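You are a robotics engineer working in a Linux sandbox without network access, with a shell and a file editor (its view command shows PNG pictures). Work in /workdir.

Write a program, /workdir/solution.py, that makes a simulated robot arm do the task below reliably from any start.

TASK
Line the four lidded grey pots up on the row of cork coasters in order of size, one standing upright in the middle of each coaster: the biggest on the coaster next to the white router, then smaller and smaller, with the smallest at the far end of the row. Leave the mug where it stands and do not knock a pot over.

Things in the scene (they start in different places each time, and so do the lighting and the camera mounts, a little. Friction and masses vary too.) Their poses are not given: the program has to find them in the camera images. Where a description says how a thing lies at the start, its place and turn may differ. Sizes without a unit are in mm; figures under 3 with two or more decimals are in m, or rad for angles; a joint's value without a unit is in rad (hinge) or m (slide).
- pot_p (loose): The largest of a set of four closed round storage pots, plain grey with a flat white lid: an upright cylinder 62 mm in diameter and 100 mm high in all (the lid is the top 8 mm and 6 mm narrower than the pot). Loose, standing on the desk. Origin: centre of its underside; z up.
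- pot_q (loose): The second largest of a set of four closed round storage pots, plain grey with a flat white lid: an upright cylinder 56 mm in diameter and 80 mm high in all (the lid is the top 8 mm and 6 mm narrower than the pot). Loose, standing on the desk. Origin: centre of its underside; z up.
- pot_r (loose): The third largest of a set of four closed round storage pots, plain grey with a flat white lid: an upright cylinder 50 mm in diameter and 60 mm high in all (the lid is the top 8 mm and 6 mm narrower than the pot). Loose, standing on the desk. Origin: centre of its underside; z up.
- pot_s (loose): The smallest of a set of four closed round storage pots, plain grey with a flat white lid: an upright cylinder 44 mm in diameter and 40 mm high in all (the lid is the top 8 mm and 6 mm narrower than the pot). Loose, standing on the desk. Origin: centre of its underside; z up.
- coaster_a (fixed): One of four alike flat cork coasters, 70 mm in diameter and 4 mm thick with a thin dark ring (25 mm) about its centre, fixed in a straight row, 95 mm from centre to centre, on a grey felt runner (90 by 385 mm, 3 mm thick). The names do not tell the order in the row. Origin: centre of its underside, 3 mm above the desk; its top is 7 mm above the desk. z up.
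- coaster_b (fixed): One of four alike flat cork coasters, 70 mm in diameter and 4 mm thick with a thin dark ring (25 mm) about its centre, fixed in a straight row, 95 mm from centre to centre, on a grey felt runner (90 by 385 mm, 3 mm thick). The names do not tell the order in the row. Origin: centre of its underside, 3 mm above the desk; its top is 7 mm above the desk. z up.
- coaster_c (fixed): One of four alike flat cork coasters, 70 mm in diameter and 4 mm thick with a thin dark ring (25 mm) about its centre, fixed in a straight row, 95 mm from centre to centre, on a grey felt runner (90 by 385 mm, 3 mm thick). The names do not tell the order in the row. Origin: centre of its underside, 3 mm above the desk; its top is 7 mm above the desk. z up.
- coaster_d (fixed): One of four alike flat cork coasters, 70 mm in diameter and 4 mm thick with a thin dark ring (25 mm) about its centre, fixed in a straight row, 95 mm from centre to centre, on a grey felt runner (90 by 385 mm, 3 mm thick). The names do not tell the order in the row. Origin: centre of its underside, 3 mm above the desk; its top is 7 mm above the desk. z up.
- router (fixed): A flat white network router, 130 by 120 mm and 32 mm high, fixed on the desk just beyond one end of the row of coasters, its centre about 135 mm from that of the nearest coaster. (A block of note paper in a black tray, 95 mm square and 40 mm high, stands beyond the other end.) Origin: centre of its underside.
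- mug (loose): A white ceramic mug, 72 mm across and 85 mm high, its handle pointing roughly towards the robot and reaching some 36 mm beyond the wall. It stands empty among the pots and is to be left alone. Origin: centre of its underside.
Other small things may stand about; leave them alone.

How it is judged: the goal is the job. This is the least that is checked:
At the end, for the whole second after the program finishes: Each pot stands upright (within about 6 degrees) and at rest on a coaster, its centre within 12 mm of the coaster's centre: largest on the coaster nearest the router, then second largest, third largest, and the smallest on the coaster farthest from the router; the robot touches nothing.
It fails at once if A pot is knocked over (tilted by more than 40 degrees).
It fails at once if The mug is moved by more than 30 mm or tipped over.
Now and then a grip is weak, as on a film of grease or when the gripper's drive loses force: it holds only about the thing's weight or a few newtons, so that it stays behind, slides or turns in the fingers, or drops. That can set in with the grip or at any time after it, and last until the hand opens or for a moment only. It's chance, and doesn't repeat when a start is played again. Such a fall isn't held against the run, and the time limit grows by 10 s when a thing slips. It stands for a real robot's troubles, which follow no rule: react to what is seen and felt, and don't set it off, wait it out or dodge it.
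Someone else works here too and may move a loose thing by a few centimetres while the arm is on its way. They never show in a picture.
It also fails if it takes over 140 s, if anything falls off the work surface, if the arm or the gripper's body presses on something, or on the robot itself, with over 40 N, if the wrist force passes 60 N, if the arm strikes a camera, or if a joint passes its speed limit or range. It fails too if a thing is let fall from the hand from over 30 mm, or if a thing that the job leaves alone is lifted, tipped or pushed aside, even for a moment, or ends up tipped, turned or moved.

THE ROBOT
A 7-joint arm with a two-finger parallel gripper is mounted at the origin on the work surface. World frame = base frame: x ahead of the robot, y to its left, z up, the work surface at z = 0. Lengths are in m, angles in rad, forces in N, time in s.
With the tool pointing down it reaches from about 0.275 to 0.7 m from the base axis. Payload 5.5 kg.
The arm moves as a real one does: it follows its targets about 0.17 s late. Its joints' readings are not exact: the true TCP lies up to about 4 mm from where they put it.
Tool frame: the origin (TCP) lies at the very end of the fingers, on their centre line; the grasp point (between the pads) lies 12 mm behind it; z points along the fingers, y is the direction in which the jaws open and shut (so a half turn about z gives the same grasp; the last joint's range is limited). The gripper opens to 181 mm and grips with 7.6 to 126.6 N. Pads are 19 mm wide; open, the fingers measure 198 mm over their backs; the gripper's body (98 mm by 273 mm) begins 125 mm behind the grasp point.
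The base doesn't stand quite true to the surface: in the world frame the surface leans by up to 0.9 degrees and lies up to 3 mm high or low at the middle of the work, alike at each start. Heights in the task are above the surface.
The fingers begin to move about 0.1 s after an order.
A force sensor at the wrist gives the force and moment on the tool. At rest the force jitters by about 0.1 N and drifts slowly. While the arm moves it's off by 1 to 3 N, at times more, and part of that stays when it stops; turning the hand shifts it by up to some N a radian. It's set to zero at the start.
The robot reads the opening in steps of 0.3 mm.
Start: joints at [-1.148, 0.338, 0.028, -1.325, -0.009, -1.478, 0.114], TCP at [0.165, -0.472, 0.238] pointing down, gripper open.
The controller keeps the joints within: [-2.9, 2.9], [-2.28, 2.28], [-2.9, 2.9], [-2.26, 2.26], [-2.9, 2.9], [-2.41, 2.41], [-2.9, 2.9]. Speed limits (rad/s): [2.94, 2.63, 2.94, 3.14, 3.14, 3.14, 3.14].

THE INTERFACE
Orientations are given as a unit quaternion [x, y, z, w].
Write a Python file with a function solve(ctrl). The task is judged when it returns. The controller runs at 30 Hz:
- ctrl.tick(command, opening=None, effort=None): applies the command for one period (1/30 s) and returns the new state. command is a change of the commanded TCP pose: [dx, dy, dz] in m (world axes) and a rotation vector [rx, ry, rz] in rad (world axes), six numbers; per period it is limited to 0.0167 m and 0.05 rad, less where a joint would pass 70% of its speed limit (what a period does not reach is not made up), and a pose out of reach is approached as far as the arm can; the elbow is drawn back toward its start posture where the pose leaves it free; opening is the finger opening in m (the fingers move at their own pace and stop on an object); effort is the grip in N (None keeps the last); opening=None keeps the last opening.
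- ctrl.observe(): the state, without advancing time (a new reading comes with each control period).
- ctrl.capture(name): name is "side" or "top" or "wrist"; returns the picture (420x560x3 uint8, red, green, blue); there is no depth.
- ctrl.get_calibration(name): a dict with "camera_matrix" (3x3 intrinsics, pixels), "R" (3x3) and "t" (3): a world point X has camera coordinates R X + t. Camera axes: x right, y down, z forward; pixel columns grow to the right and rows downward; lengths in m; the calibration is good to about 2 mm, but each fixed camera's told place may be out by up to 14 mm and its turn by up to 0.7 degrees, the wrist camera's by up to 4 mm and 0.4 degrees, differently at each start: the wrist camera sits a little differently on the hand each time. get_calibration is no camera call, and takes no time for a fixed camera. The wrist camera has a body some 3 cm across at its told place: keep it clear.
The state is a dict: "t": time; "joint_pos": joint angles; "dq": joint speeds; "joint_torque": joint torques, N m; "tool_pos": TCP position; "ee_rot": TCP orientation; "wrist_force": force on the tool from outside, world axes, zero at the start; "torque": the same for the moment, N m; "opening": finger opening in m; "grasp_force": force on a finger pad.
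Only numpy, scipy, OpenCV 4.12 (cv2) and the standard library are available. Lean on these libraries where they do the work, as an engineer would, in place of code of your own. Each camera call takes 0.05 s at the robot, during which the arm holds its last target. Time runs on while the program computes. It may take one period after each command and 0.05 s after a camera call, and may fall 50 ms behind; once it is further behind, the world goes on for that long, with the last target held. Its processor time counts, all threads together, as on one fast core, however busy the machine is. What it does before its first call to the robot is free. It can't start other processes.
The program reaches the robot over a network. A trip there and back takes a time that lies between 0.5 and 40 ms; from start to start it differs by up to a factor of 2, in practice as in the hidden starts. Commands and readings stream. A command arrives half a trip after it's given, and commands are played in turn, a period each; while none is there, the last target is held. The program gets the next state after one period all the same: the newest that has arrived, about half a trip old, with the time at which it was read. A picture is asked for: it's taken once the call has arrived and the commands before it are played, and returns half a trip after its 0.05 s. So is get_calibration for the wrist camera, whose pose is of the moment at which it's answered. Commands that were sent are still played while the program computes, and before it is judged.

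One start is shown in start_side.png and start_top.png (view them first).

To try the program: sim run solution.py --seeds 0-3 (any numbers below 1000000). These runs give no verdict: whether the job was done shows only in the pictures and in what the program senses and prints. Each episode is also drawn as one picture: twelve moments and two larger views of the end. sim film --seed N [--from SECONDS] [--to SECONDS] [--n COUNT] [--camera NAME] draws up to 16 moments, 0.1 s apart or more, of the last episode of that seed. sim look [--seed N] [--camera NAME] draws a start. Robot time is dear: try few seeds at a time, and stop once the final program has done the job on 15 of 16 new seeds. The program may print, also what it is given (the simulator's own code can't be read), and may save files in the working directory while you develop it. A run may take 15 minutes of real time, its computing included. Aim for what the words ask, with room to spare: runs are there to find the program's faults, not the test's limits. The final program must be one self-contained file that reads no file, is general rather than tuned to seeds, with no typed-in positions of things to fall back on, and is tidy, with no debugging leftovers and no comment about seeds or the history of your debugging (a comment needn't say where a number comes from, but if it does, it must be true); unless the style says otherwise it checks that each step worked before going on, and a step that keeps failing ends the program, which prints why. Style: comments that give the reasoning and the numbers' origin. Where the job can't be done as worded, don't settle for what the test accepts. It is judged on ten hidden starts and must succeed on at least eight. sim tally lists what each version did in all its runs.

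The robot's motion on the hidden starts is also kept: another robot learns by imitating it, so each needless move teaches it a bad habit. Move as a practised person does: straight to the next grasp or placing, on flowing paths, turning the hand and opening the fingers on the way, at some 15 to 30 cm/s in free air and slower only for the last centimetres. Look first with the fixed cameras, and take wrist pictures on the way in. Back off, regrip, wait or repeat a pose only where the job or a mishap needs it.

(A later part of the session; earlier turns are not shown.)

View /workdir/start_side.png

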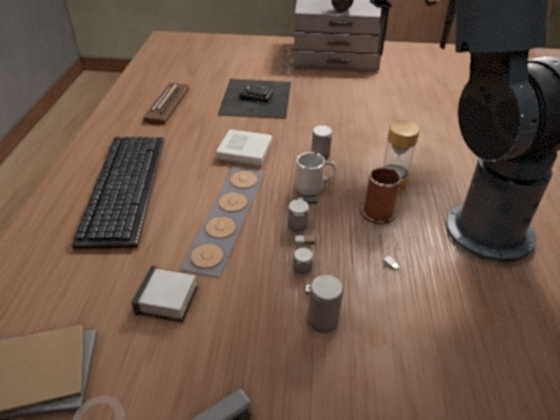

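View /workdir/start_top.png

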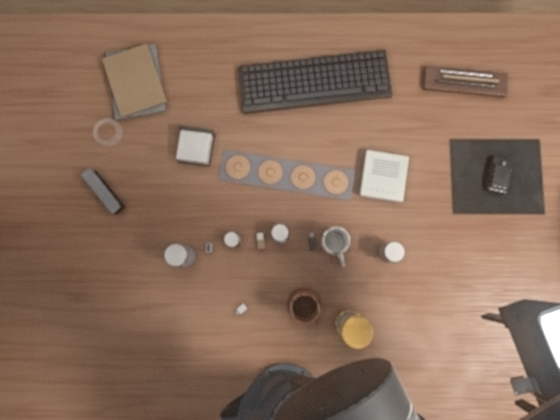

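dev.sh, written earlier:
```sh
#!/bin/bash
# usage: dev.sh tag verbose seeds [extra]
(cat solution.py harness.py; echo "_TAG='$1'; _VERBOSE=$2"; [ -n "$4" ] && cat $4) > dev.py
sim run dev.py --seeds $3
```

```bash
cd /workdir && cat -n solution.py | sed -n 1,420p
```

```bash
cd /workdir && cat -n solution.py | sed -n '420,$p'
```

```bash
cd /workdir && cat dev.sh harness.py inj.py ed.py tr.py st.py; sim tally
```

```text
     1	"""Line four pots up on a row of coasters, the biggest next to the router.
     2	
     3	The top camera surveys the desk once. Its pose is only known to a centimetre or two, so the wrist
     4	camera, calibrated on the fingertips, measures each pot and the row again on the way in. The hand
     5	points straight down; a pose is (x, y, z, yaw) of the TCP, yaw being the heading of the tool's
     6	x axis. Units are m, rad, N and s.
     7	"""
     8	import itertools
     9	from collections import Counter, deque
    10	from contextlib import suppress
    11	from dataclasses import dataclass, replace
    12	from functools import cache
    13	
    14	import cv2
    15	import numpy as np
    16	from scipy import ndimage, optimize, spatial
    17	from scipy.spatial.transform import Rotation
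    18	
    19	cv2.setNumThreads(1)  # processor time is charged for all threads together
    20	
    21	# From the task description.
    22	POTS = [("largest pot", 0.031, 0.100), ("second pot", 0.028, 0.080),  # name, radius, height
    23	        ("third pot", 0.025, 0.060), ("smallest pot", 0.022, 0.040)]
    24	LID_INSET, LID_HEIGHT = 0.003, 0.008
    25	MUG_RADIUS, MUG_HEIGHT, MUG_HANDLE = 0.036, 0.085, 0.036
    26	COASTER_RADIUS, COASTER_TOP = 0.035, 0.007
    27	COASTER_STEPS = 0.095 * (np.arange(4) - 1.5)  # along the row, from its middle
    28	RUNNER_HALF, RUNNER_TOP = np.array([0.1925, 0.045]), 0.003
    29	BLOCK_STEP = COASTER_STEPS[-1] + 0.135  # from the row's middle to the router or the note block
    30	BLOCK_HEIGHT = 0.040  # the higher of the two
    31	REACH = (0.275, 0.70)
    32	PERIOD, CAMERA_CALL = 1 / 30, 0.05
    33	
    34	# Choices and measurements.
    35	FACETED = 0.987       # mean radius of a 16-sided polygon, which is how the lids look close up
    36	FIRM = 20.0           # N for carrying; the largest pot was measured to weigh about 2.5 N
    37	LIGHT = 8.0           # N near a surface: the arm is so stiff that only pad friction limits the push on it
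    38	GRASP_DEPTH = 0.026   # fingertips below the lid's top: 18 mm of pad on the wall, above the centre of mass
    39	FINGER_GAP = 0.012    # each side of a pot: the arm strays up to 6 mm sideways when it reverses
    40	HEADROOM = 0.022      # over things passed; rounding a corner of the path uses about half of it
    41	SIDE_ROOM = 0.028     # things this near the way are passed over, in case they have been moved unseen
    42	LOW_THING = 0.015     # height allowed for things the size of an eraser
    43	ENTRY = 0.045         # fingertips above a lid where the descent begins, the lid in full view
    44	CRUISE, VERTICAL, GENTLE, CREEP = 0.26, 0.17, 0.11, 0.022  # m/s
    45	TURN_RATE = 1.1       # rad/s; the controller allows 1.5
    46	MAX_TWIST = 2.5       # of the hand against the arm's heading; the last joint ends at 2.9
    47	TOUCH, BUMP = 3.0, 12.0  # N; the sensor is off by up to 3 N in fast moves, far less when creeping
    48	MOVED = 0.007         # a lid this far from where it was expected is not gripped without a new approach
    49	CENTRED = 0.008       # the task's 12 mm, less what the wrist camera may be out by
    50	STRAYED = 0.013       # a placed pot seen this far off, from a distance, is looked at again
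    51	SLID = 0.006          # a pot held firmly was seen to sink by up to 4 mm, which is the camera's error
    52	TRIES = 5             # per pot
    53	
    54	
    55	class Mishap(Exception):
    56	    """A step went wrong and can be tried again."""
    57	
    58	
    59	class Failure(Exception):
    60	    """The job cannot be finished."""
    61	
    62	
    63	# ---------------------------------------------------------------------------------- geometry
    64	
    65	def heading(angle):
    66	    return np.stack([np.cos(angle), np.sin(angle)], -1)
    67	
    68	
    69	def frame(angle):
    70	    """Rows: the unit vectors along and to the left of a heading."""
    71	    return heading(np.array([angle, angle + np.pi / 2]))
    72	
    73	
    74	def lifted(xy, z):
    75	    """Points of the plane, given a height."""
    76	    xy = np.asarray(xy, float)
    77	    return np.concatenate([xy, np.broadcast_to(z, xy.shape[:-1])[..., None]], -1)
    78	
    79	
    80	def grid(half, step):
    81	    """A grid of plane points about the origin."""
    82	    axes = [np.arange(-round(h / step), round(h / step) + 1) * step for h in np.broadcast_to(half, 2)]
    83	    return np.stack(np.meshgrid(*axes, indexing="ij"), -1)
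    84	
    85	
    86	def distance(a, b):
    87	    """Distance in plan view."""
    88	    return np.linalg.norm(np.asarray(a)[..., :2] - np.asarray(b)[..., :2], axis=-1)
    89	
    90	
    91	def box(*ranges):
    92	    return np.array(list(itertools.product(*ranges)))
    93	
    94	
    95	CIRCLE = heading(np.linspace(0, 2 * np.pi, 48, endpoint=False))
    96	
    97	
    98	@dataclass(eq=False)
    99	class Thing:
   100	    """An upright pot or the mug."""
   101	    name: str
   102	    radius: float
   103	    height: float
   104	    lidded: bool
   105	    xy: np.ndarray
   106	    base: float = 0.0  # height of its underside
   107	    measured: bool = False  # by the wrist camera, as against seen from afar
   108	    placed: bool = False    # seen by the wrist camera in the middle of its coaster
   109	
   110	    @property
   111	    def top(self):
   112	        return self.base + self.height
   113	
   114	    @property
   115	    def top_radius(self):
   116	        return self.radius - LID_INSET * self.lidded
   117	
   118	    @property
   119	    def opening(self):
   120	        return 2 * (self.radius + FINGER_GAP)
   121	
   122	    def hull(self):
   123	        return np.vstack([lifted(self.xy + self.radius * CIRCLE, z) for z in (self.base, self.top)])
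   124	
   125	
   126	def coaster_centres(row):
   127	    """A row is its middle (x, y) and its heading away from the router."""
   128	    return row[:2] + COASTER_STEPS[:, None] * heading(row[2])
   129	
   130	
   131	def row_outline(row, desk=np.zeros(3)):
   132	    """The coasters' rims and the runner's edges, each with cork or wood on its left.
   133	
   134	    `desk` is the plane they lie on: its slopes in x and y, and its height at the origin.
   135	    """
   136	    corners = RUNNER_HALF * [[-1, 1], [0, 1], [1, 1], [1, -1], [0, -1], [-1, -1], [-1, 1]]
   137	    edges = np.linspace(corners[:-1], corners[1:], len(CIRCLE), axis=1)
   138	    points = np.vstack([lifted(coaster_centres(row)[:, None] + COASTER_RADIUS * CIRCLE, COASTER_TOP),
   139	                        lifted(row[:2] + edges @ frame(row[2]), RUNNER_TOP)])
   140	    points[..., 2] += lifted(points[..., :2], 1.0) @ desk
   141	    return points
   142	
   143	
   144	def beyond_ends(row, step):
   145	    """Two grids that take in the tops of the router and the note block, which stand a little off line."""
   146	    return [lifted(row[:2] + (grid([0.075, 0.11], step) + [end, 0]) @ frame(row[2]), BLOCK_HEIGHT)
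   147	            for end in (-BLOCK_STEP, BLOCK_STEP)]
   148	
   149	
   150	# ------------------------------------------------------------------------------------ vision
   151	
   152	def read(layer, pixels, border=cv2.BORDER_REPLICATE):
   153	    return cv2.remap(layer, pixels.astype(np.float32), None, cv2.INTER_LINEAR, borderMode=border)
   154	
   155	
   156	class View:
   157	    """A picture with its camera's pose.
   158	
   159	    The colour layers are logarithms, so an edge is as strong in shadow as in light. Wood and cork
   160	    are high in `warm` (red over blue); everything grey or white is near zero in it. `white` is
   161	    for lids: plain blue, in which blur shifts no edge, less some warmth, for lids in shadow.
   162	    """
   163	
   164	    def __init__(self, image, camera_matrix, R, t, steady=True):
   165	        self.K, self.R, self.t = np.asarray(camera_matrix), np.asarray(R), np.asarray(t)
   166	        self.eye = -self.R.T @ self.t
   167	        self.image, self.steady = image, steady
   168	        smooth = cv2.GaussianBlur(image.astype(np.float32), (0, 0), 0.7)
   169	        self.red, self.green, self.blue = cv2.split(cv2.log(smooth + 4))
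   170	        self.warm = self.red - self.blue
   171	        self.white = smooth[..., 2] / 255 - 0.2 * self.warm
   172	        self.clear = np.full(image.shape[:2], 255, np.uint8)
   173	
   174	    def project(self, points):
   175	        rays = (points @ self.R.T + self.t) @ self.K.T
   176	        return rays[..., :2] / rays[..., 2:]
   177	
   178	    def on_plane(self, pixels, z):
   179	        """Where the rays through some pixels meet the height z."""
   180	        rays = lifted(pixels, 1.0) @ np.linalg.inv(self.K).T @ self.R
   181	        return self.eye[:2] + rays[..., :2] * (z - self.eye[2]) / rays[..., 2:]
   182	
   183	    def sample(self, layer, points):
   184	        return read(layer, self.project(points))
   185	
   186	    def hide(self, points, margin=3):
   187	        """Mark what lies behind the convex hull of some points, and a margin of pixels, as unseen."""
   188	        outline = cv2.convexHull(np.round(self.project(points)).astype(np.int32))
   189	        cv2.fillConvexPoly(self.clear, outline, 0)
   190	        cv2.polylines(self.clear, [outline], True, 0, 2 * margin)
   191	
   192	    def shows(self, points):
   193	        pixels = self.project(points)
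   194	        return read(self.clear, np.atleast_2d(pixels).reshape(-1, *pixels.shape[-2:]),
   195	                    cv2.BORDER_CONSTANT).reshape(pixels.shape[:-1]) == 255
   196	
   197	
   198	def fit_outline(view, layer, outline, guess, spread, reaches, contrast):
   199	    """Fit a model's outline to the edges in a picture.
   200	
   201	    outline(parameters) gives curves of points that run counter-clockwise, seen from the camera,
   202	    around a region where `layer` is high. The steepest fall across them, if over `contrast` per
   203	    pixel, is sought within each reach (pixels) in turn. `spread` is the guess's uncertainty, which
   204	    holds what the picture leaves open. The reweighted Gauss-Newton steps are spelt out because a
   205	    general solver would not fit several outlines into one camera call's time.
   206	    Returns the parameters, how many points are in view and how many of those lie on an edge.
   207	    """
   208	    guess, spread = np.array(guess, float), np.array(spread, float)
   209	    change = np.zeros_like(guess)  # in units of the spread
   210	    for reach in reaches:
   211	        points = outline(guess + change * spread)
   212	        pixels = view.project(points)
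   213	        along = np.gradient(pixels, axis=-2).reshape(-1, 2)
   214	        outward = along[:, ::-1] * [-1, 1] / np.linalg.norm(along, axis=1, keepdims=True)
   215	        steps = np.arange(-reach, reach + 0.1, 0.25)
   216	        rays = pixels.reshape(-1, 1, 2) + steps[:, None] * outward[:, None]
   217	        fall = read(layer, rays - outward[:, None] / 2) - read(layer, rays + outward[:, None] / 2)
   218	        fall = ndimage.gaussian_filter1d(fall, 2, axis=1)
   219	        shown = view.shows(points).ravel()
   220	        found = shown & (fall.max(1) > contrast)
   221	        nudged = [view.project(outline(guess + (change + 1e-3 * unit) * spread)) for unit in np.eye(len(guess))]
   222	        slopes = np.column_stack([((p - pixels).reshape(-1, 2) * outward).sum(1) / 1e-3 for p in nudged])[found]
   223	        wanted = steps[fall.argmax(1)][found] + slopes @ change
   224	        for scale in np.geomspace(reach, max(0.5, reach / 8), 6):
   225	            weighted = slopes.T / (1 + ((slopes @ change - wanted) / scale) ** 2)
   226	            change = np.linalg.solve(weighted @ slopes + np.eye(len(guess)), weighted @ wanted)
   227	    return guess + change * spread, shown.sum(), np.sum(np.abs(slopes @ change - wanted) < 1.2)
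   228	
   229	
   230	def find_top(view, thing, span, leeway=0.07, share=0.55):
   231	    """Seek a pot's lid or the mug's rim within `span` of where it is expected.
   232	
   233	    Returns its centre (x, y) if it is at the expected height, and the centre (x, y, z) that its
   234	    apparent size calls for; or None. Pots next in size differ by 12 % or more, so `leeway` tells
   235	    them apart. `share` of the outline that is in view must lie on an edge.
   236	    """
   237	    step, radius = 0.0015, thing.top_radius * FACETED
   238	    area = lifted(thing.xy + grid(span + radius, step), thing.top)
   239	    # Each edge votes for the centre that lies one radius away on its bright side.
   240	    slope = np.stack(np.gradient(view.sample(view.white, area)), -1)
   241	    strength = np.linalg.norm(slope, axis=-1)
   242	    edges = view.shows(area) & (strength > 0.012)
   243	    centres = np.argwhere(edges) + slope[edges] / strength[edges, None] * radius / step
   244	    votes = np.histogram2d(*centres.T, bins=[np.arange(n + 1) - 0.5 for n in edges.shape],
   245	                           weights=np.minimum(strength[edges], 0.1))[0]
   246	    votes = ndimage.gaussian_filter(votes, 1.2) * (distance(area, thing.xy) < span)
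   247	    for _ in range(3):
   248	        xy = area.reshape(-1, 3)[votes.argmax(), :2]
   249	        votes[distance(area, xy) < 0.005] = 0
   250	        # Towards the camera the lid's side shows, bright or dark: how far down the edge lies is fitted.
   251	        near = CIRCLE @ (xy - view.eye[:2]) < 0
   252	        fit, in_view, on_edge = fit_outline(
   253	            view, view.white, lambda p: lifted(p[:2] + p[2] * CIRCLE, thing.top - p[3] * near),
   254	            [*xy, radius, LID_HEIGHT / 2], [0.01, 0.01, 0.01, LID_HEIGHT / 2], (5, 3, 2), 0.012)
   255	        centre = lifted(fit[:2], thing.top)
   256	        face = lifted(fit[:2] + np.array([0.3, 0.7])[:, None, None] * radius * CIRCLE, thing.top)
   257	        grey = np.median(view.sample(view.warm, face)) < 0.2
   258	        pixel = np.linalg.norm(view.eye - centre) / view.K[0, 0]
   259	        if grey and on_edge >= max(18, share * in_view) and abs(fit[2] - radius) < leeway * radius + pixel / 2:
   260	            return fit[:2], view.eye + (centre - view.eye) * radius / fit[2]
   261	    return None
   262	
   263	
   264	def find_row(view):
   265	    """Find the cork discs on grey felt, and which end has the router."""
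   266	    step = 0.006
   267	    area = grid([0.3, 0.5], step) + [np.mean(REACH), 0]
   268	    warm = view.sample(view.warm, lifted(area, COASTER_TOP))
   269	    patch = grid(0.2, step)
   270	    best = (-np.inf,)
   271	    for angle in np.radians(np.arange(0, 180, 4)):
   272	        local = patch @ frame(angle).T
   273	        cork = np.hypot(np.abs(np.abs(local[..., 0]) - COASTER_STEPS[2:, None, None]).min(0),
   274	                        local[..., 1]) < COASTER_RADIUS
   275	        felt = np.all(np.abs(local) < RUNNER_HALF, -1) & ~cork
   276	        score = cv2.filter2D(warm, -1, cork / cork.sum() - felt / felt.sum())
   277	        best = max(best, (score.max(), *area.reshape(-1, 2)[score.argmax()], angle))
   278	    row, in_view, on_edge = fit_outline(view, view.warm, row_outline, best[1:], (0.01, 0.01, 0.05), (3, 2), 0.02)
   279	    if on_edge < in_view / 2:
   280	        raise Failure("the row of coasters is not to be seen")
   281	    # The router shows twice as much white as the note block in its black tray.
   282	    white = []
   283	    for face in beyond_ends(row, step):
   284	        light = view.sample(view.blue, face)
   285	        grey = view.sample(view.warm, face) < np.median(warm) / 2
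   286	        white.append(np.sum(grey & (light > np.percentile(light, 85) - 0.4)))
   287	    return row + [0, 0, np.pi * (white[1] > white[0])]
   288	
   289	
   290	def seek_row(view, row, desk):
   291	    """The shift of a roughly known row that best puts its outline between warm and grey."""
   292	    outline = row_outline(row, desk)
   293	    along = np.gradient(outline[..., :2], axis=1)[:, ::4]
   294	    left = lifted(along[..., ::-1] * [-1, 1] / np.linalg.norm(along, axis=-1, keepdims=True), 0.0).reshape(-1, 3)
   295	    shifts = grid(0.052, 0.004).reshape(-1, 1, 2)
   296	    points = outline[:, ::4].reshape(-1, 3) + lifted(shifts, 0.0)
   297	    inside, outside = points + 0.003 * left, points - 0.003 * left
   298	    contrast = np.clip(view.sample(view.warm, inside) - view.sample(view.warm, outside), -0.3, 0.3)
   299	    return shifts[(contrast * view.shows(points)).sum(1).argmax(), 0]
   300	
   301	
   302	def find_pots_and_mug(view):
   303	    """Find the round grey things, and tell them apart by the size of their tops."""
   304	    things = [Thing(*pot, True, None) for pot in POTS] + [Thing("mug", MUG_RADIUS, MUG_HEIGHT, False, None)]
   305	    z = np.mean([thing.height for thing in things])
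   306	    # Radii as they appear on the plane z. Blur adds about 1 mm, the lip of the mug a little more.
   307	    expected = np.array([(thing.top_radius + 0.001) * (view.eye[2] - z) / (view.eye[2] - thing.height)
   308	                         for thing in things])
   309	    lidded = np.array([thing.lidded for thing in things])
   310	    depth = cv2.distanceTransform((view.warm < 0.6 * np.median(view.warm)).astype(np.uint8), cv2.DIST_L2, 5)
   311	    peaks = (depth == ndimage.maximum_filter(depth, 11)) & (depth > 4)
   312	    labels, count = ndimage.label(ndimage.binary_dilation(peaks, iterations=2))
   313	    pixels, costs = [], []
   314	    for v, u in ndimage.center_of_mass(peaks, labels, range(1, count + 1)):
   315	        xy = view.on_plane([u, v], z)
   316	        radius = depth[round(v), round(u)] * (view.eye[2] - z) / view.K[0, 0]
   317	        if not (0.016 < radius < 0.045 and REACH[0] - 0.05 < np.hypot(*xy) < REACH[1] + 0.05):
   318	            continue
   319	        # Only the far side: on the near side a sunlit wall can be as bright as the lid.
   320	        arc = heading(np.arctan2(*(xy - view.eye[:2])[::-1]) + np.linspace(-2, 2, 40))
   321	        fit, _, on_edge = fit_outline(view, view.white, lambda p: lifted(p[:2] + p[2] * arc, z),
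   322	                                      [*xy, radius], [0.005] * 3, (4, 3, 2), 0.02)
   323	        rings = np.array([0.3, 0.9, 1.3])[:, None, None] * fit[2] * CIRCLE
   324	        middle, rim, around = np.median(view.sample(view.blue, lifted(fit[:2] + rings, z)), axis=1)
   325	        # A lid is brighter than the desk; the mug is darker inside than at its rim.
   326	        unlike = np.where(lidded, middle < around + 0.25, middle > rim - 0.05)
   327	        costs.append(np.abs(fit[2] - expected) / 0.001 + (len(arc) - on_edge) / 3 + 5 * unlike)
   328	        pixels.append(view.project(lifted(fit[:2], z)))
   329	    costs = np.reshape(costs, (-1, len(things)))
   330	    for candidate, k in zip(*optimize.linear_sum_assignment(costs)):
   331	        if costs[candidate, k] < 8:
   332	            things[k].xy = view.on_plane(pixels[candidate], things[k].height)
   333	    if missing := [thing.name for thing in things if thing.xy is None]:
   334	        raise Failure(f"the top camera does not show the {' or the '.join(missing)}")
   335	    return things[:-1], things[-1]
   336	
   337	
   338	def find_clutter(view):
   339	    """Discs (x, y, radius, height) that cover whatever is in view and not coloured like the desk.
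   340	
   341	    One camera gives no heights: small things count as low, and larger ones as the tallest that
   342	    stands firmly, 2.5 times its width, up to 0.18 m.
   343	    """
   344	    red, green, blue = cv2.split(np.dstack([view.red, view.green, view.blue])
   345	                                 - np.log(cv2.medianBlur(view.image, 61) + 4.0))
   346	    # Shadows can be as dark and as warm as this, but only in strips, which the opening removes.
   347	    odd = ndimage.binary_closing((green < -0.7) | (red - green > 0.15) | (green - blue > 0.13), iterations=2)
   348	    solid = ndimage.binary_dilation(ndimage.binary_opening(odd, iterations=6), iterations=3)
   349	    discs = [np.empty((0, 4))]
   350	    for mask in (view.warm < 0.55 * np.median(view.warm), solid):
   351	        labels, _ = ndimage.label(mask & (view.clear > 0))
   352	        for label, (rows, columns) in enumerate(ndimage.find_objects(labels), 1):
   353	            if 0 in (rows.start, columns.start) or rows.stop == mask.shape[0] or columns.stop == mask.shape[1]:
   354	                continue  # the room or the arm itself
   355	            pixels = np.argwhere(labels[rows, columns] == label)[:, ::-1] + [columns.start, rows.start]
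   356	            width, length = sorted(cv2.minAreaRect(view.on_plane(pixels, 0).astype(np.float32))[1])
   357	            if len(pixels) >= 6:
   358	                height = LOW_THING if width < 0.03 or length < 0.05 else min(2.5 * width, 0.18)
   359	                cells = np.unique(np.round(view.on_plane(pixels, height / 2) / 0.01), axis=0) * 0.01
   360	                discs.append(lifted(lifted(cells, 0.006), height))
   361	    return np.vstack(discs)
   362	
   363	
   364	class Scene:
   365	    """Where everything is, as well as is known so far."""
   366	
   367	    def __init__(self, top):
   368	        self.row = find_row(top)
   369	        self.aligned = self.row_measured = False
   370	        # Equations for the desk's plane, starting from the task's bounds on its lean and height.
   371	        self.desk = np.zeros(3)
   372	        self.desk_equations = [[1 / 0.01, 0, 0, 0], [0, 1 / 0.01, 0, 0], np.array([np.mean(REACH), 0, 1, 0]) / 0.003]
   373	        self.pots, self.mug = find_pots_and_mug(top)
   374	        self.loose = [*self.pots, self.mug]
   375	        for thing in self.loose:
   376	            top.hide(thing.hull())
   377	        top.hide(lifted(self.row[:2] + box(*np.outer(RUNNER_HALF, [-1, 1])) @ frame(self.row[2]), 0))
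   378	        blocks = []
   379	        for face in beyond_ends(self.row, 0.015):
   380	            grey = top.shows(face) & (top.sample(top.warm, face) < np.median(top.warm) / 2)
   381	            blocks.append(lifted(lifted(face[grey, :2], 0.012), BLOCK_HEIGHT))
   382	            top.hide(face.reshape(-1, 3))
   383	        self.fixed = np.vstack([find_clutter(top), *blocks])
   384	        self.fixed = self.fixed[distance(self.fixed, [0, 0]) < REACH[1] + 0.05]
   385	
   386	    def coaster(self, pot):
   387	        return coaster_centres(self.row)[self.pots.index(pot)]
   388	
   389	    def support(self, xy):
   390	        """The height of the desk or coaster at a place."""
   391	        on_row = distance(coaster_centres(self.row), xy).min() < COASTER_RADIUS
   392	        return self.desk @ [*xy[:2], 1] + COASTER_TOP * on_row
   393	
   394	    def stand(self, thing, xy):
   395	        thing.xy, thing.base, thing.placed = np.array(xy[:2]), self.support(xy), False
   396	
   397	    def level(self, pot, lid):
   398	        """Refine the desk's plane with the height of a standing pot's lid, good to about 3 mm."""
   399	        height = self.desk @ [*lid[:2], 1] + lid[2] - pot.height - self.support(lid)
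   400	        self.desk_equations.append(np.array([*lid[:2], 1, height]) / 0.003)
   401	        equations = np.array(self.desk_equations)
   402	        self.desk = np.linalg.lstsq(equations[:, :3], equations[:, 3], rcond=None)[0]
   403	
   404	    def obstacles(self, pots):
   405	        """Discs (x, y, radius, height) for these pots and all that stays put."""
   406	        mug = self.mug
   407	        # The handle points roughly towards the robot: this disc takes it in for 30 degrees either way.
   408	        handle = [mug.xy[0] - mug.radius, mug.xy[1], MUG_HANDLE + 0.008, mug.top]
   409	        return np.vstack([self.fixed, handle] + [[*thing.xy, thing.radius, thing.top] for thing in (*pots, mug)])
   410	
   411	    def refresh(self, view, target, span=0.06, held=False):
   412	        """Measure what a wrist picture shows. Returns whether it shows the target standing."""
   413	        if held:
   414	            view.hide(target.hull())
   415	        offsets = []
   416	        for thing in self.loose:
   417	            in_view = view.shows(lifted(thing.xy + thing.radius * CIRCLE, thing.top)).mean() > 0.5
   418	            if thing is not target and in_view and (xy := self.sight(view, thing, 0.05)) is not None:
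   419	                if not thing.placed or distance(xy, thing.xy) > STRAYED:
   420	                    offsets.append(self.note(thing, xy))
```

```text
   420	                    offsets.append(self.note(thing, xy))
   421	                view.hide(thing.hull())  # so that it is not taken for the target
   422	        xy = None if held else self.sight(view, target, span, levelling=view.steady)
   423	        if xy is not None:
   424	            offsets.append(self.note(target, xy))
   425	        if offsets and not self.aligned:
   426	            self.shift_survey(np.median(offsets, axis=0))
   427	        if view.steady or not self.row_measured:
   428	            self.measure_row(view)
   429	        target.placed = xy is not None and self.row_measured and distance(xy, self.coaster(target)) < CENTRED
   430	        return xy is not None
   431	
   432	    def sight(self, view, thing, span, levelling=False):
   433	        """Where a wrist picture shows a thing standing, or None."""
   434	        sighting = find_top(view, thing, span)
   435	        if sighting is None or any(other is not thing and distance(other.xy, sighting[0]) < other.radius + 0.02
   436	                                   for other in self.loose):
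   437	            return None
   438	        if levelling and view.eye[2] - thing.top < 0.3 and abs(sighting[1][2] - thing.top) < 0.012:
   439	            self.level(thing, sighting[1])
   440	        return view.on_plane(view.project(sighting[1]), self.support(sighting[0]) + thing.height)
   441	
   442	    def note(self, thing, xy):
   443	        """Record a measured place. Returns how far it is from the one believed."""
   444	        offset = xy - thing.xy
   445	        self.stand(thing, xy)
   446	        thing.measured = True
   447	        return offset
   448	
   449	    def measure_row(self, view):
   450	        for thing in self.loose:
   451	            view.hide(thing.hull())
   452	        if view.shows(row_outline(self.row)).sum() < 60:
   453	            return
   454	        guess = self.row + [*((0, 0) if self.row_measured else seek_row(view, self.row, self.desk)), 0]
   455	        spread = (0.001, 0.001, 0.003) if self.row_measured else (0.004, 0.004, 0.005)
   456	        row, in_view, on_edge = fit_outline(view, view.warm, lambda p: row_outline(p, self.desk), guess, spread,
   457	                                            (6, 3, 2), 0.02)
   458	        # A first sighting needs more than the runner's edges, which leave its place along the row open.
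   459	        rims = view.shows(row_outline(row)[:len(POTS)]).sum()
   460	        if on_edge > 0.6 * in_view and (self.row_measured or rims >= 15):
   461	            self.shift_survey(row[:2] - self.row[:2])
   462	            self.row, self.row_measured = row, True
   463	
   464	    def shift_survey(self, offset):
   465	        """The top camera's error is much the same for everything it surveyed."""
   466	        self.aligned = True
   467	        self.row[:2] += offset
   468	        self.fixed[:, :2] += offset
   469	        for thing in self.loose:
   470	            if not thing.measured:
   471	                thing.xy = thing.xy + offset
   472	
   473	
   474	# ---------------------------------------------------------------------------------- planning
   475	
   476	def hand_parts(opening, load=None, slide=0.0):
   477	    """Boxes about the tool axis: half sizes in x and y, rounding, underside above the TCP."""
   478	    parts = [(0.010, opening / 2 + 0.009, 0, 0),
   479	             (0.018, opening / 2 + 0.040, 0, 0.070),  # finger roots, judged from wrist pictures
   480	             (0.049, 0.137, 0, 0.137)]
   481	    if load:
   482	        parts.append((0, 0, load.radius, GRASP_DEPTH - load.height - slide))
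   483	    return np.array(parts)
   484	
   485	
   486	def gaps(poses, parts, discs):
   487	    """Gaps in plan view [pose, part, disc], and the TCP heights that clear each [part, disc]."""
   488	    discs = discs[distance(poses[:, None], discs).min(0) < 0.2 + discs[:, 2]]
   489	    offset = discs[:, :2] - poses[:, None, :2]
   490	    local = np.abs(offset @ frame(poses[:, 3]).transpose(1, 2, 0))
   491	    beyond = np.maximum(local[:, None] - parts[:, None, :2], 0)
   492	    return np.hypot(beyond[..., 0], beyond[..., 1]) - parts[:, 2:3] - discs[:, 2], discs[:, 3] - parts[:, 3:]
   493	
   494	
   495	def hand_yaws(xy, z, parts, discs):
   496	    """The yaws that the wrist allows at a place, each with a cost for want of room (as rad of turning)."""
   497	    yaws = np.radians(np.arange(-240, 241, 5))
   498	    yaws = yaws[np.abs(yaws - np.arctan2(xy[1], xy[0])) < MAX_TWIST]
   499	    gap, clear_at = gaps(np.column_stack([np.tile([*xy, z], (len(yaws), 1)), yaws]), parts, discs)
   500	    room = np.where(clear_at > z - 0.008, gap, np.inf).min((1, 2), initial=np.inf)
   501	    return yaws, (np.maximum(0.03 - room, 0) / 0.01) ** 2
   502	
   503	
   504	def route(start, goal, parts, discs, floor=0.0):
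   505	    """Corners of the lowest way from above `start` to above `goal` that is straight in plan view.
   506	
   507	    It runs like a string pulled taut over the heights that the things beneath call for.
   508	    """
   509	    share = np.linspace(0, 1, 3 + int(distance(start, goal) / 0.01 + abs(goal[3] - start[3]) / 0.1))
   510	    poses = start + share[:, None] * (goal - start)
   511	    gap, clear_at = gaps(poses, parts, discs)
   512	    needed = np.where(gap < SIDE_ROOM, clear_at + HEADROOM, floor).max((1, 2), initial=floor)
   513	    poses[:, 2] = np.maximum(poses[:, 2], ndimage.maximum_filter1d(needed, 3))
   514	    hull = spatial.ConvexHull(np.vstack([np.column_stack([share, poses[:, 2]]), [[0, -1], [1, -1]]]))
   515	    return poses[np.sort(hull.vertices)[:-2]]
   516	
   517	
   518	def carry_floor(pot):
   519	    """The lowest TCP height for carrying. Low is best: a pot that slips has least far to fall."""
   520	    return pot.height - GRASP_DEPTH + LOW_THING + HEADROOM
   521	
   522	
   523	def choose_yaws(scene, pot, discs, yaw_now):
   524	    """Yaws for taking a pot and for setting it down: roomy, with little turning. And their cost."""
   525	    take, tight_take = hand_yaws(pot.xy, pot.height - GRASP_DEPTH, hand_parts(pot.opening), discs)
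   526	    put, tight_put = hand_yaws(scene.coaster(pot), COASTER_TOP + pot.height - GRASP_DEPTH,
   527	                               hand_parts(pot.opening, pot), discs)
   528	    cost = (tight_take + np.abs(take - yaw_now))[:, None] + 0.9 * np.abs(take[:, None] - put) + tight_put
   529	    i, j = np.unravel_index(cost.argmin(), cost.shape)
   530	    return take[i], put[j], cost[i, j]
   531	
   532	
   533	def next_pot(scene, waiting, pose):
   534	    """The first pot of the order with the least travel, lifting, turning and tight spots."""
   535	    @cache
   536	    def move_cost(pot, done):
   537	        others = [replace(p, xy=scene.coaster(p), base=COASTER_TOP) if p in done else p
   538	                  for p in scene.pots if p is not pot]
   539	        discs = scene.obstacles(others)
   540	        take, put, cost = choose_yaws(scene, pot, discs, pose[3])
   541	        way = route(np.array([*pot.xy, 0, take]), np.array([*scene.coaster(pot), 0, put]),
   542	                    hand_parts(2 * pot.radius, pot), discs, carry_floor(pot))
   543	        # In m of travel. Height counts for more than its way up and down, for fear of a drop.
   544	        return 0.1 * cost + 4 * way[:, 2].max()
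   545	
   546	    def order_cost(order):
   547	        starts = [pose] + [scene.coaster(pot) for pot in order]
   548	        return sum(distance(starts[k], pot.xy) + move_cost(pot, frozenset(order[:k])) for k, pot in enumerate(order))
   549	
   550	    return min(itertools.permutations(waiting), key=order_cost)[0]
   551	
   552	
   553	# --------------------------------------------------------------------------------------- arm
   554	
   555	def pad_edges(opening):
   556	    """Tool-frame points on the edges of both pads that the wrist camera sees against the desk."""
   557	    run = np.linspace(0, 1, 14)
   558	    tip = np.column_stack([0.005 - 0.010 * run, 0 * run, 0 * run])
   559	    side = np.column_stack([0 * run - 0.009, 0 * run, -0.004 - 0.030 * run])
   560	    pad = np.array([tip, side]) + [0, opening / 2, 0]
   561	    return np.concatenate([pad * [1, -1, 1], pad[:, ::-1]])
   562	
   563	
   564	class Arm:
   565	    """Smooth motion, and wrist pictures with their poses.
   566	
   567	    A lead point runs along straight legs and the command is its moving average. That rounds
   568	    corners and changes of speed, and lets the legs be replaced at any moment without a jolt.
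   569	    """
   570	    WINDOW = np.hanning(14)[1:-1] / np.hanning(14).sum()
   571	
   572	    def __init__(self, ctrl):
   573	        self.ctrl = ctrl
   574	        self.states = deque([ctrl.observe()], maxlen=12)
   575	        self.command = self.pose
   576	        self.trail = deque([self.command] * len(self.WINDOW), maxlen=len(self.WINDOW))
   577	        self.path = deque()
   578	        self.opening, self.effort = self.state["opening"], LIGHT
   579	        self.efforts = deque([self.effort], maxlen=7)  # the fingers obey within this many periods
   580	        self.calibrate_camera()
   581	
   582	    @property
   583	    def state(self):
   584	        return self.states[-1]
   585	
   586	    @property
   587	    def pose(self):
   588	        position = self.state["tool_pos"]
   589	        x_axis = Rotation.from_quat(self.state["ee_rot"]).apply([1, 0, 0])
   590	        twist = np.angle(complex(*x_axis[:2]) / complex(*position[:2]))
   591	        return np.array([*position, np.arctan2(position[1], position[0]) + twist])
   592	
   593	    @property
   594	    def lead(self):
   595	        return self.trail[-1]
   596	
   597	    def calibrate_camera(self):
   598	        """Correct the wrist camera's told place by where it sees the pads."""
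   599	        told = self.ctrl.get_calibration("wrist")
   600	        self.K = told["camera_matrix"]
   601	        self.mount_R = told["R"] @ Rotation.from_quat(self.state["ee_rot"]).as_matrix()
   602	        self.mount_t = told["R"] @ self.state["tool_pos"] + told["t"]
   603	        view = View(self.ctrl.capture("wrist"), self.K, self.mount_R, self.mount_t)
   604	        edges = pad_edges(self.state["opening"])
   605	        shift, in_view, on_edge = fit_outline(view, view.red, lambda p: edges + p, [0] * 3, [0.004] * 3,
   606	                                              (12, 6, 2), 0.05)
   607	        if on_edge > 0.7 * in_view:  # otherwise the told place, good to 4 mm, has to do
   608	            self.mount_t = self.mount_t + self.mount_R @ shift
   609	
   610	    def look(self):
   611	        """A wrist picture, the hand's own parts hidden, and the TCP's position at its moment."""
   612	        image = self.ctrl.capture("wrist")
   613	        self.states.append(self.ctrl.observe())
   614	        before, after = self.states[-2], self.state
   615	        # The picture dates from the start of the camera call.
   616	        share = max(0, 1 - CAMERA_CALL / max(after["t"] - before["t"], CAMERA_CALL))
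   617	        position = (1 - share) * before["tool_pos"] + share * after["tool_pos"]
   618	        turn = Rotation.from_quat([before["ee_rot"], after["ee_rot"]]).mean([1 - share, share])
   619	        R = self.mount_R @ turn.as_matrix().T
   620	        # That moment is unsure by some 15 ms: 4 mm at cruising speed, under 2 mm in a steady view.
   621	        steady = distance(before["tool_pos"], after["tool_pos"]) < 0.1 * CAMERA_CALL
   622	        view = View(image, self.K, R, self.mount_t - R @ position, steady)
   623	        half = before["opening"] / 2
   624	        # As the hand appears in the pictures: the body's lower edge, then each finger.
   625	        view.hide(position + turn.apply(box([-0.1, 0.023], [-0.137, 0.137], [-0.137])))
   626	        for side in (-1, 1):
   627	            view.hide(position + turn.apply(box([-0.01, 0.01], [side * half, side * (half + 0.009)], [0, -0.137])), 1)
   628	        return view, position
   629	
   630	    def in_sight(self, thing):
   631	        """Whether a thing's top is in the wrist camera's field, which spans 14 degrees outward,
   632	        25 back over the fingers and 33 to the sides."""
   633	        pose = self.pose
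   634	        x, y = frame(pose[3]) @ (thing.xy - pose[:2])
   635	        eye = -self.mount_R.T @ self.mount_t
   636	        depth, room = pose[2] - eye[2] - thing.top, thing.radius + 0.015
   637	        return -0.46 * depth + room < x - eye[0] < 0.25 * depth - room and abs(y) < 0.65 * depth - room
   638	
   639	    def plan(self, legs):
   640	        """Replace the way ahead of the lead point by legs (pose, speed)."""
   641	        poses, times = [self.lead], [0.0]
   642	        for pose, speed in legs:
   643	            change = pose - poses[-1]
   644	            times.append(times[-1] + max(np.linalg.norm(change[:3]) / speed, abs(change[3]) / TURN_RATE))
   645	            poses.append(pose)
   646	        ticks = np.arange(1, np.ceil(times[-1] / PERIOD) + 1) * PERIOD
   647	        self.path = deque(np.column_stack([np.interp(ticks, times, axis) for axis in np.transpose(poses)]))
   648	
   649	    def step(self):
   650	        self.trail.append(self.path.popleft() if self.path else self.lead)
   651	        command = self.WINDOW @ np.array(self.trail)
   652	        change, self.command = command - self.command, command
   653	        self.efforts.append(self.effort)
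   654	        self.states.append(self.ctrl.tick([*change[:3], 0, 0, change[3]], self.opening, self.effort))
   655	
   656	    def halt(self):
   657	        """Stop short: the command, which is ahead of the arm, is drawn back to where the arm is.
   658	
   659	        But never downward, onto something that the hand has just risen from.
   660	        """
   661	        self.path.clear()
   662	        back = self.pose - self.command
   663	        back[2] = max(back[2], 0)
   664	        ticks = int(max(np.linalg.norm(back[:3]) / 0.015, abs(back[3]) / 0.045)) + 1  # the limits per period
   665	        for pose in self.command + np.linspace(0, 1, ticks + 1)[1:, None] * back:
   666	            self.trail.extend([pose] * len(self.WINDOW))
   667	            self.step()
   668	
   669	    def grip_is_weak(self):
   670	        return self.state["grasp_force"] < 0.75 * min(self.efforts)
   671	
   672	    def arrived(self, within=0.002):
   673	        return not self.path and np.linalg.norm(self.pose[:3] - self.lead[:3]) < within
   674	
   675	    def follow(self, until=lambda: False, bump=BUMP):
   676	        """Go on until a condition holds or the way has ended."""
   677	        at_start, idle = self.state["wrist_force"], 0
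   678	        while not (until() or self.arrived() or idle > 40):
   679	            self.step()
   680	            idle += not self.path
   681	            if np.linalg.norm(self.state["wrist_force"] - at_start) > bump and not until():
< truncated lines 263-301 >
...(ctrl)
   721	        self.scene = Scene(self.fixed_view("top"))
   722	
   723	    def fixed_view(self, name):
   724	        told = self.ctrl.get_calibration(name)
   725	        return View(self.ctrl.capture(name), told["camera_matrix"], told["R"], told["t"])
   726	
   727	    def others(self, pot):
   728	        return self.scene.obstacles([other for other in self.scene.pots if other is not pot])
   729	
   730	    def run(self):
   731	        scene, tries = self.scene, Counter()
   732	        while waiting := [pot for pot in scene.pots if not pot.placed]:
   733	            pot = next_pot(scene, waiting, self.arm.pose)
   734	            while not pot.placed:
   735	                tries[pot] += 1
   736	                if tries[pot] > TRIES:
   737	                    raise Failure(f"the {pot.name} is not on its coaster after {TRIES} tries")
   738	                try:
   739	                    self.move(pot)
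   740	                except Mishap as mishap:
   741	                    print(f"{self.arm.state['t']:.1f} s, {pot.name}: {mishap}")
   742	            if all(pot.placed for pot in scene.pots):
   743	                self.rise()
   744	                self.note_strays()
   745	
   746	    def move(self, pot):
   747	        """One try at bringing a pot to its coaster."""
   748	        arm = self.arm
   749	        astride = pot.measured and distance(arm.lead, pot.xy) < MOVED and arm.lead[2] < pot.top
   750	        try:
   751	            if not astride:
   752	                self.approach(pot)
   753	            if pot.placed:
   754	                return
   755	            hold = self.grip(pot)
   756	        except Mishap:
   757	            pot.measured = False
   758	            raise
   759	        try:
   760	            self.carry(hold)
   761	        except Mishap:
   762	            self.rescue(hold)
   763	            raise
   764	        self.let_go(pot)
   765	        if not pot.placed:
   766	            raise Mishap(f"it stands {distance(pot.xy, self.scene.coaster(pot)) * 1000:.0f} mm off its coaster's centre")
   767	
   768	    def head_for(self, pot, entry, last):
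   769	        """Plan the way to `entry` above a pot's lid and straight down to `last` above it."""
   770	        arm = self.arm
   771	        yaw = choose_yaws(self.scene, pot, self.others(pot), arm.lead[3])[0]
   772	        way = route(arm.lead, np.array([*pot.xy, pot.top + entry, yaw]), hand_parts(pot.opening),
   773	                    self.scene.obstacles(self.scene.pots))
   774	        arm.plan(legs_along(way) + [(at_height(way[-1], pot.top + max(last, 0)), VERTICAL),
   775	                                    (at_height(way[-1], pot.top + last), GENTLE)])
   776	        return way
   777	
   778	    def approach(self, pot):
   779	        """Bring the open fingers in line above a pot, still moving, with a fresh sight of it."""
   780	        arm, scene = self.arm, self.scene
   781	        way = self.head_for(pot, ENTRY, HEADROOM)  # no lower until the pot has been seen
   782	        # The fingers keep their width until they are clear of the pot they have let go.
   783	        arm.follow(lambda: arm.pose[2] > way[0, 2] - HEADROOM)
   784	        arm.opening = pot.opening
   785	        arm.follow(lambda: distance(arm.pose, way[-1]) < (0.11 if arm.in_sight(pot) else 0.04))
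   786	        if not scene.refresh(arm.look()[0], pot):
   787	            arm.follow(lambda: distance(arm.pose, way[-1]) < 0.01)  # a finger may have hidden it
   788	            if not scene.refresh(arm.look()[0], pot):
   789	                self.search(pot)
   790	        for _ in range(3):
   791	            if pot.placed:
   792	                return
   793	            way = self.head_for(pot, min(arm.lead[2] - pot.top, ENTRY), -GRASP_DEPTH)
   794	            # A steadier look, as late as leaves time to stop above the lid.
   795	            arm.follow(lambda: arm.pose[2] < pot.top + 0.033 and distance(arm.pose, way[-1]) < 0.01)
   796	            if scene.refresh(arm.look()[0], pot) and distance(pot.xy, way[-1]) < MOVED:
   797	                return
   798	            arm.halt()
   799	            if not scene.refresh(arm.look()[0], pot):
   800	                self.search(pot)
   801	        raise Mishap("it keeps being moved")
   802	
   803	    def grip(self, pot):
   804	        """Go down the rest of the way and close."""
   805	        arm = self.arm
   806	        goal = np.array([*pot.xy, pot.top - GRASP_DEPTH, arm.lead[3]])
   807	        arm.plan([(at_height(goal, max(goal[2], arm.lead[2] - 0.004)), VERTICAL), (goal, GENTLE)])
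   808	        arm.follow(lambda: arm.arrived(0.004))
   809	        if not self.scene.refresh(arm.look()[0], pot, span=0.02) or distance(pot.xy, arm.pose) > MOVED:
   810	            raise Mishap("it is not between the fingers")
   811	        arm.opening, arm.effort = 0.0, LIGHT
   812	        arm.wait(lambda: arm.state["opening"] < 2 * pot.radius + FINGER_GAP, 1.0)
   813	        arm.halt()  # so that the last of the descent does not press the pot on the desk
   814	        arm.wait(lambda: arm.state["grasp_force"] > LIGHT / 2 or arm.state["opening"] == arm.states[-3]["opening"], 1.0)
   815	        width = arm.state["opening"]
   816	        if abs(width - 2 * pot.radius) > 0.003:
   817	            self.let_go(pot)
   818	            raise Mishap(f"the fingers closed to {width * 1000:.0f} mm, which is not its width")
   819	        return Hold(pot, pot.xy, arm.pose[2] - pot.base, (pot.xy - arm.pose[:2]) @ heading(arm.pose[3]), width)
   820	
   821	    def carry(self, hold):
   822	        """Take a gripped pot to its coaster, until the coaster bears it."""
   823	        arm, scene, pot = self.arm, self.scene, hold.pot
   824	        start, yaw = arm.lead, self.yaw_on_coaster(pot)
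   825	
   826	        def goal():
   827	            return self.rest_pose(hold, scene.coaster(pot), yaw)
   828	
   829	        # Until the pot is off the desk, the wrist force changes by the pads' friction: no bump.
   830	        self.plan_landing(hold, goal(), lift_off=True)
   831	        self.go_holding(hold, lambda: arm.pose[2] > start[2] + 0.001 or arm.grip_is_weak(), bump=np.inf)
   832	        arm.effort = FIRM
   833	        self.go_holding(hold, lambda: arm.pose[2] > start[2] + 0.015 or arm.grip_is_weak(), bump=2 * BUMP)
   834	        if arm.grip_is_weak():
   835	            raise Mishap("the grip has lost force")
   836	        # One look close above the coaster; before it another, if the row has yet to be measured.
   837	        for near, above in [(0.10, np.inf)] * (not scene.row_measured) + [(0.012, 0.05)]:
   838	            self.go_holding(hold, lambda: distance(arm.pose, goal()) < near and arm.pose[2] < goal()[2] + above)
   839	            self.inspect(hold)
   840	            self.plan_landing(hold, goal())
   841	        self.land(hold, goal())
   842	
   843	    def rescue(self, hold):
   844	        """After a slip or a bump: set the pot down if it is still held, else find where it fell.
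   845	
   846	        Either way the hand opens, which gives a fresh grip.
   847	        """
   848	        arm, scene, pot = self.arm, self.scene, hold.pot
   849	        for _ in range(3):
   850	            arm.halt()
   851	            arm.wait(lambda: False, 0.3)  # for the arm, the fingers and a falling pot to come to rest
   852	            hold.width = arm.state["opening"]
   853	            if hold.width < 2 * pot.top_radius - 0.004:
   854	                scene.stand(pot, arm.pose)
   855	                return self.search(pot)
   856	            self.inspect(hold)
   857	            if distance(arm.pose, hold.origin) < distance(arm.pose, scene.coaster(pot)):
   858	                goal = self.rest_pose(hold, hold.origin, arm.lead[3])
   859	            else:
   860	                goal = self.rest_pose(hold, scene.coaster(pot), self.yaw_on_coaster(pot))
   861	            self.plan_landing(hold, goal)
   862	            with suppress(Mishap):
   863	                self.land(hold, goal)
   864	                return self.let_go(pot)
   865	        raise Failure(f"the {pot.name} cannot be set down")
   866	
   867	    def yaw_on_coaster(self, pot):
   868	        yaws, tight = hand_yaws(self.scene.coaster(pot), COASTER_TOP + pot.height - GRASP_DEPTH,
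   869	                                hand_parts(pot.opening, pot), self.others(pot))
   870	        return yaws[np.argmin(tight + np.abs(yaws - self.arm.lead[3]))]
   871	
   872	    def rest_pose(self, hold, xy, yaw):
   873	        """The pose in which the held pot should meet the surface at a place."""
   874	        return np.array([*(xy - hold.offset * heading(yaw)), self.scene.support(xy) + hold.hang + hold.slide, yaw])
   875	
   876	    def inspect(self, hold):
   877	        """Measure in one picture how the pot hangs, and what else is in view."""
   878	        view, position = self.arm.look()
   879	        pot = hold.pot
   880	        pot.xy, pot.base = position[:2], position[2] - hold.hang - hold.slide
   881	        if sighting := find_top(view, pot, 0.02, leeway=0.15):
   882	            # A lid that sinks seems to move towards the camera; shadows disturb that less than its size.
   883	            seen, eye = (np.array([sighting[0], view.eye[:2]]) - position[:2]) @ heading(self.arm.pose[3])
   884	            sunk = hold.slide + (view.eye[2] - pot.top) * (seen - hold.offset) / (eye - seen)
   885	            hold.slide = sunk if sunk > SLID else 0.0
   886	        if hold.by_lid:
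   887	            hold.slide = max(hold.slide, pot.height - LID_HEIGHT - hold.hang)
   888	        self.scene.refresh(view, pot, held=True)
   889	
   890	    def go_holding(self, hold, until, bump=BUMP):
   891	        """Follow the way. The fingers close further once a sliding pot's shoulder has passed them."""
   892	        def slipped():
   893	            return self.arm.state["opening"] < hold.width - 0.002
   894	
   895	        self.arm.follow(lambda: until() or slipped(), bump)
   896	        if slipped():
   897	            raise Mishap("it slipped in the fingers")
   898	
   899	    def plan_landing(self, hold, goal, lift_off=False):
   900	        """Plan the held pot's way to a goal, creeping through the heights at which it may touch."""
   901	        arm, pot = self.arm, hold.pot
   902	        legs = [(at_height(arm.lead, arm.lead[2] + 0.015), GENTLE)] if lift_off else []
   903	        if lift_off or distance(arm.lead, goal) > 2 * MOVED:
   904	            legs += legs_along(route(arm.lead, goal, hand_parts(2 * pot.radius, pot, hold.slide), self.others(pot),
   905	                                     carry_floor(pot) + hold.slide))
   906	        # The surface's height is less sure the farther from where the pot stood. A weak grip gives
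   907	        # way unfelt, so the fingertips must end clear of the surface, or of the shoulder if on the lid.
   908	        doubt = min(0.003 + 0.025 * distance(goal, hold.origin), 0.010)
   909	        stop = self.scene.support(goal) + (pot.height - LID_HEIGHT + 0.005 if hold.by_lid else 0.007)
   910	        z = legs[-1][0][2] if legs else arm.lead[2]
   911	        arm.plan(legs + [(at_height(goal, min(z, height)), speed) for height, speed in (
   912	            (goal[2] + 0.040, VERTICAL), (goal[2] + 0.012, GENTLE), (max(goal[2] - hold.slide / 2 - doubt, stop), CREEP))])
   913	
   914	    def land(self, hold, goal):
   915	        """Go on down until the pot's weight is taken or the planned way ends."""
   916	        arm = self.arm
   917	
   918	        def touched():
   919	            push = [state["wrist_force"][2] for state in arm.states]
   920	            return push[-1] > np.median(push) + TOUCH
   921	
   922	        self.go_holding(hold, lambda: distance(arm.pose, goal) < 2 * MOVED and arm.pose[2] < goal[2] + 0.02)
   923	        arm.effort = LIGHT
   924	        self.go_holding(hold, lambda: arm.pose[2] < goal[2] + 0.012)
   925	        self.go_holding(hold, touched)
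   926	        arm.halt()
   927	        self.scene.stand(hold.pot, arm.pose)
   928	
   929	    def let_go(self, pot):
   930	        """Open the fingers and see where the pot stands."""
   931	        arm = self.arm
   932	        arm.opening = pot.opening
   933	        arm.wait(lambda: arm.state["opening"] > pot.opening - FINGER_GAP, 1.0)
   934	        if not self.scene.refresh(arm.look()[0], pot):
   935	            self.search(pot)
   936	
   937	    def rise(self, z=0.0):
   938	        """Go straight up, to z at least, until the fingers are clear of what stands around."""
   939	        arm = self.arm
   940	        way = route(arm.lead, arm.lead, hand_parts(arm.opening), self.scene.obstacles(self.scene.pots), z)
   941	        arm.plan([(at_height(arm.lead, way[:, 2].max()), VERTICAL)])
   942	        arm.follow(lambda: arm.arrived(0.005))
   943	
   944	    def search(self, pot):
   945	        """Find a pot that is not where it should be: from higher up, then with the fixed cameras."""
   946	        self.arm.opening = pot.opening
   947	        pot.measured = False
   948	        for height in (ENTRY, 3 * ENTRY):
   949	            self.rise(pot.top + height)
   950	            if self.scene.refresh(self.arm.look()[0], pot, span=0.15):
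   951	                return
   952	        for name in ("side", "top"):
   953	            view = self.fixed_view(name)
   954	            for other in self.scene.loose:
   955	                if other is not pot:
   956	                    view.hide(lifted(other.xy + other.radius * CIRCLE, other.top))
   957	            if sighting := find_top(view, pot, 0.2):
   958	                self.scene.stand(pot, sighting[0])
   959	                return
   960	        raise Failure(f"the {pot.name} is not to be seen standing anywhere")
   961	
   962	    def note_strays(self):
   963	        """See with the side camera whether a pot has left its coaster since it was set down."""
   964	        view = self.fixed_view("side")
   965	        # A strict share of edges, for a lid may stand out poorly against the white router.
   966	        offsets = {pot: sighting[0] - pot.xy for pot in self.scene.pots
   967	                   if (sighting := find_top(view, pot, 0.06, share=0.85))}
   968	        if len(offsets) < 3:
   969	            return
   970	        # What the pots have in common is the camera's own error.
   971	        common = np.median(list(offsets.values()), axis=0)
   972	        for pot, offset in offsets.items():
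   973	            if distance(offset, common) > STRAYED:
   974	                self.scene.stand(pot, pot.xy + offset - common)
   975	                pot.measured = False
   976	
   977	
   978	def solve(ctrl):
   979	    try:
   980	        Job(ctrl).run()
   981	    except (Failure, Mishap) as reason:
   982	        print(f"Stopped: {reason}.")
   983	    else:
   984	        print("All four pots stand on their coasters.")
```

```text
#!/bin/bash
# usage: dev.sh tag verbose seeds [extra]
(cat solution.py harness.py; echo "_TAG='$1'; _VERBOSE=$2"; [ -n "$4" ] && cat $4) > dev.py
sim run dev.py --seeds $3


# ---- development harness ----
import pickle as _p, time as _time
_solve=solve
class _Rec:
    def __init__(s,c): s.c=c; s.S=[]; s.P=[]; s.cal={}; s.ev=[]
    def observe(s): return s.c.observe()
    def tick(s,cmd,o=None,e=None):
        cmd,o,e=_tamper(s,cmd,o,e)
        st=s.c.tick(cmd,o,e); s.S.append((st,list(cmd),o)); return st
    def capture(s,n):
        a=s.c.observe(); im=s.c.capture(n); s.P.append((n,im,a,s.c.observe())); return im
    def get_calibration(s,n):
        s.cal[n]=s.c.get_calibration(n); return s.cal[n]
def _tamper(s,cmd,o,e): return cmd,o,e
_R=[None]
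def _log(*a): _R[0].ev.append('%.2f '%_R[0].c.observe()['t']+' '.join(str(np.round(x*1e3,1)) if isinstance(x,np.ndarray) else str(x) for x in a))
def _wrap(cls,name,after=None):
    f=getattr(cls,name)
    def g(self,*a,**k):
        if not after: _log(name,*[x.name for x in a if isinstance(x,Thing)])
        r=f(self,*a,**k)
        if after: after(self,r,*a,**k)
        return r
    setattr(cls,name,g)
for _n in ('approach','rescue','land','grip','carry','let_go','search','rise'):
    if hasattr(Job,_n): _wrap(Job,_n)
_wrap(Job,'plan_landing',lambda s,r,h,g,**k:_log('   goal',g,'slide %.1f off %.1f'%(h.slide*1e3,h.offset*1e3)))
_wrap(Scene,'level',lambda s,r,p,l:_log('   level',l-[0,0,p.height],s.desk))
_wrap(Job,'note_strays',lambda s,r:_log('strays',[p.name for p in s.scene.pots if not p.measured],*[p.xy-s.scene.coaster(p) for p in s.scene.pots]))
_wrap(Scene,'refresh',lambda s,r,v,t,**k:_log('   refresh',r,t.xy,'row',s.row,s.row_measured,'mug',s.mug.xy,''.join('01'[x.measured] for x in s.loose)))
def solve(ctrl):
    r=_R[0]=_Rec(ctrl)
    r.cal['side']=ctrl.get_calibration('side'); r.side0=ctrl.capture('side')
    try: _solve(r)
    finally:
        name='data/r_%s_%d.pkl'%(_TAG,int(abs(r.cal['top']['t'][0])*1e6))
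        _p.dump(dict(S=r.S,P=r.P,cal=r.cal,ev=r.ev,side0=r.side0),open(name,'wb')); print(name)
        for e in r.ev:
            if _VERBOSE or 'strays' in e: print(e)
_st=dict(n=0,drop=0,k=0,late=False)
carry_floor=lambda pot: pot.height-GRASP_DEPTH+0.026
_c=Job.carry
def _carry(self,hold):
    _st['n']+=1; _st['hold']=hold; _st['job']=self
    if _st['n']==1: hold.offset+=0.011
    return _c(self,hold)
Job.carry=_carry
def _tamper(s,cmd,o,e):
    if o==0 and 'hold' in _st and _st['n']>2 and _st['drop']<2:
        h=_st['hold']; p=s.c.observe()['tool_pos']
        if _st['k'] or (distance(p,h.origin)>0.07 and distance(p,_st['job'].scene.coaster(h.pot))>0.06 and p[2]-h.hang<0.027 and s.c.observe()['grasp_force']>15):
            _st['k']+=1
            if _st['k']==1: _log('INJECT drop',h.pot.name,p)
            if _st['k']>5: _st['k']=0; _st['drop']+=1
            return cmd,h.width+0.006,e
    return cmd,o,e
_h=Job.head_for
def _head(self,pot,entry,last):
    if last<0 and _st['n']==2 and not _st['late']:
        _st['late']=True; _log('INJECT late'); pot.xy=pot.xy+[0.022,0.01]
    return _h(self,pot,entry,last)
Job.head_for=_head
class Ed:
    def __init__(s,f='solution.py'): s.f=f; s.s=open(f).read()
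    def rep(s,a,b):
        assert s.s.count(a)==1,(s.s.count(a),a)
        s.s=s.s.replace(a,b)
    def between(s,a,b,new):
        i=s.s.index(a); j=s.s.index(b,i); s.s=s.s[:i]+new+s.s[j:]
    def save(s): open(s.f,'w').write(s.s)
import pickle,sys,numpy as np
np.set_printoptions(precision=1,suppress=True,linewidth=200)
D=pickle.load(open(sys.argv[1],'rb')); rs=list(map(float,sys.argv[2:]))
c=None
for s,cmd,o in D['S']:
    c=(s['tool_pos'] if c is None else c)+cmd[:3]
    if any(a<=s['t']<=b for a,b in zip(rs[::2],rs[1::2])): print('%.2f'%s['t'],s['tool_pos']*1e3,(c-s['tool_pos'])*1e3,s['wrist_force'],'%.1f %.1f'%(s['opening']*1e3,s['grasp_force']))
import pickle,glob,re,sys,numpy as np
names=['largest','second','third','smallest']
for f in sorted(glob.glob(sys.argv[1])):
    D=pickle.load(open(f,'rb')); ev=D['ev']; o=[]
    for i,e in enumerate(ev):
        if 'let_go' in e:
            r=[x for x in ev[i:] if 'refresh' in x][0]; a=[np.array(x.split(),float) for x in re.findall(r'\[(.*?)\]',r)]
            k=names.index(e.split()[2]); c=a[1][:2]+95*(k-1.5)*np.array([np.cos(a[1][2]/1e3),np.sin(a[1][2]/1e3)])
            o.append('%s %.1f'%(names[k][:2],np.linalg.norm(a[0]-c)))
    print(f,o,len(D['P']),'pics')
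version 1, probe.py: 1 runs, on seeds 1; peak wrist force 0 N, highest fall 0 mm, largest shift of a thing to be left alone 0 mm
version 2, probe.py: 12 runs, on seeds 0-11; peak wrist force 0 N, highest fall 0 mm, largest shift of a thing to be left alone 0 mm
version 3, probe.py: 1 runs, on seeds 6; peak wrist force 4 N, highest fall 0 mm, largest shift of a thing to be left alone 0 mm
version 4, dev.py: 2 runs, on seeds 0-1; peak wrist force 54 N, highest fall 0 mm, largest shift of a thing to be left alone 0 mm
version 5, dev.py: 2 runs, on seeds 0,2; peak wrist force 18 N, highest fall 0 mm, largest shift of a thing to be left alone 0 mm
version 6, dev.py: 8 runs, on seeds 3-10; peak wrist force 71 N, highest fall 0 mm, largest shift of a thing to be left alone 0 mm
version 7, dev.py: 8 runs, on seeds 11-18; peak wrist force 18 N, highest fall 0 mm, largest shift of a thing to be left alone 0 mm
version 8, dev.py: 2 runs, on seeds 10,17; peak wrist force 72 N, highest fall 0 mm, largest shift of a thing to be left alone 0 mm
The program as it stands hasn't run.
```

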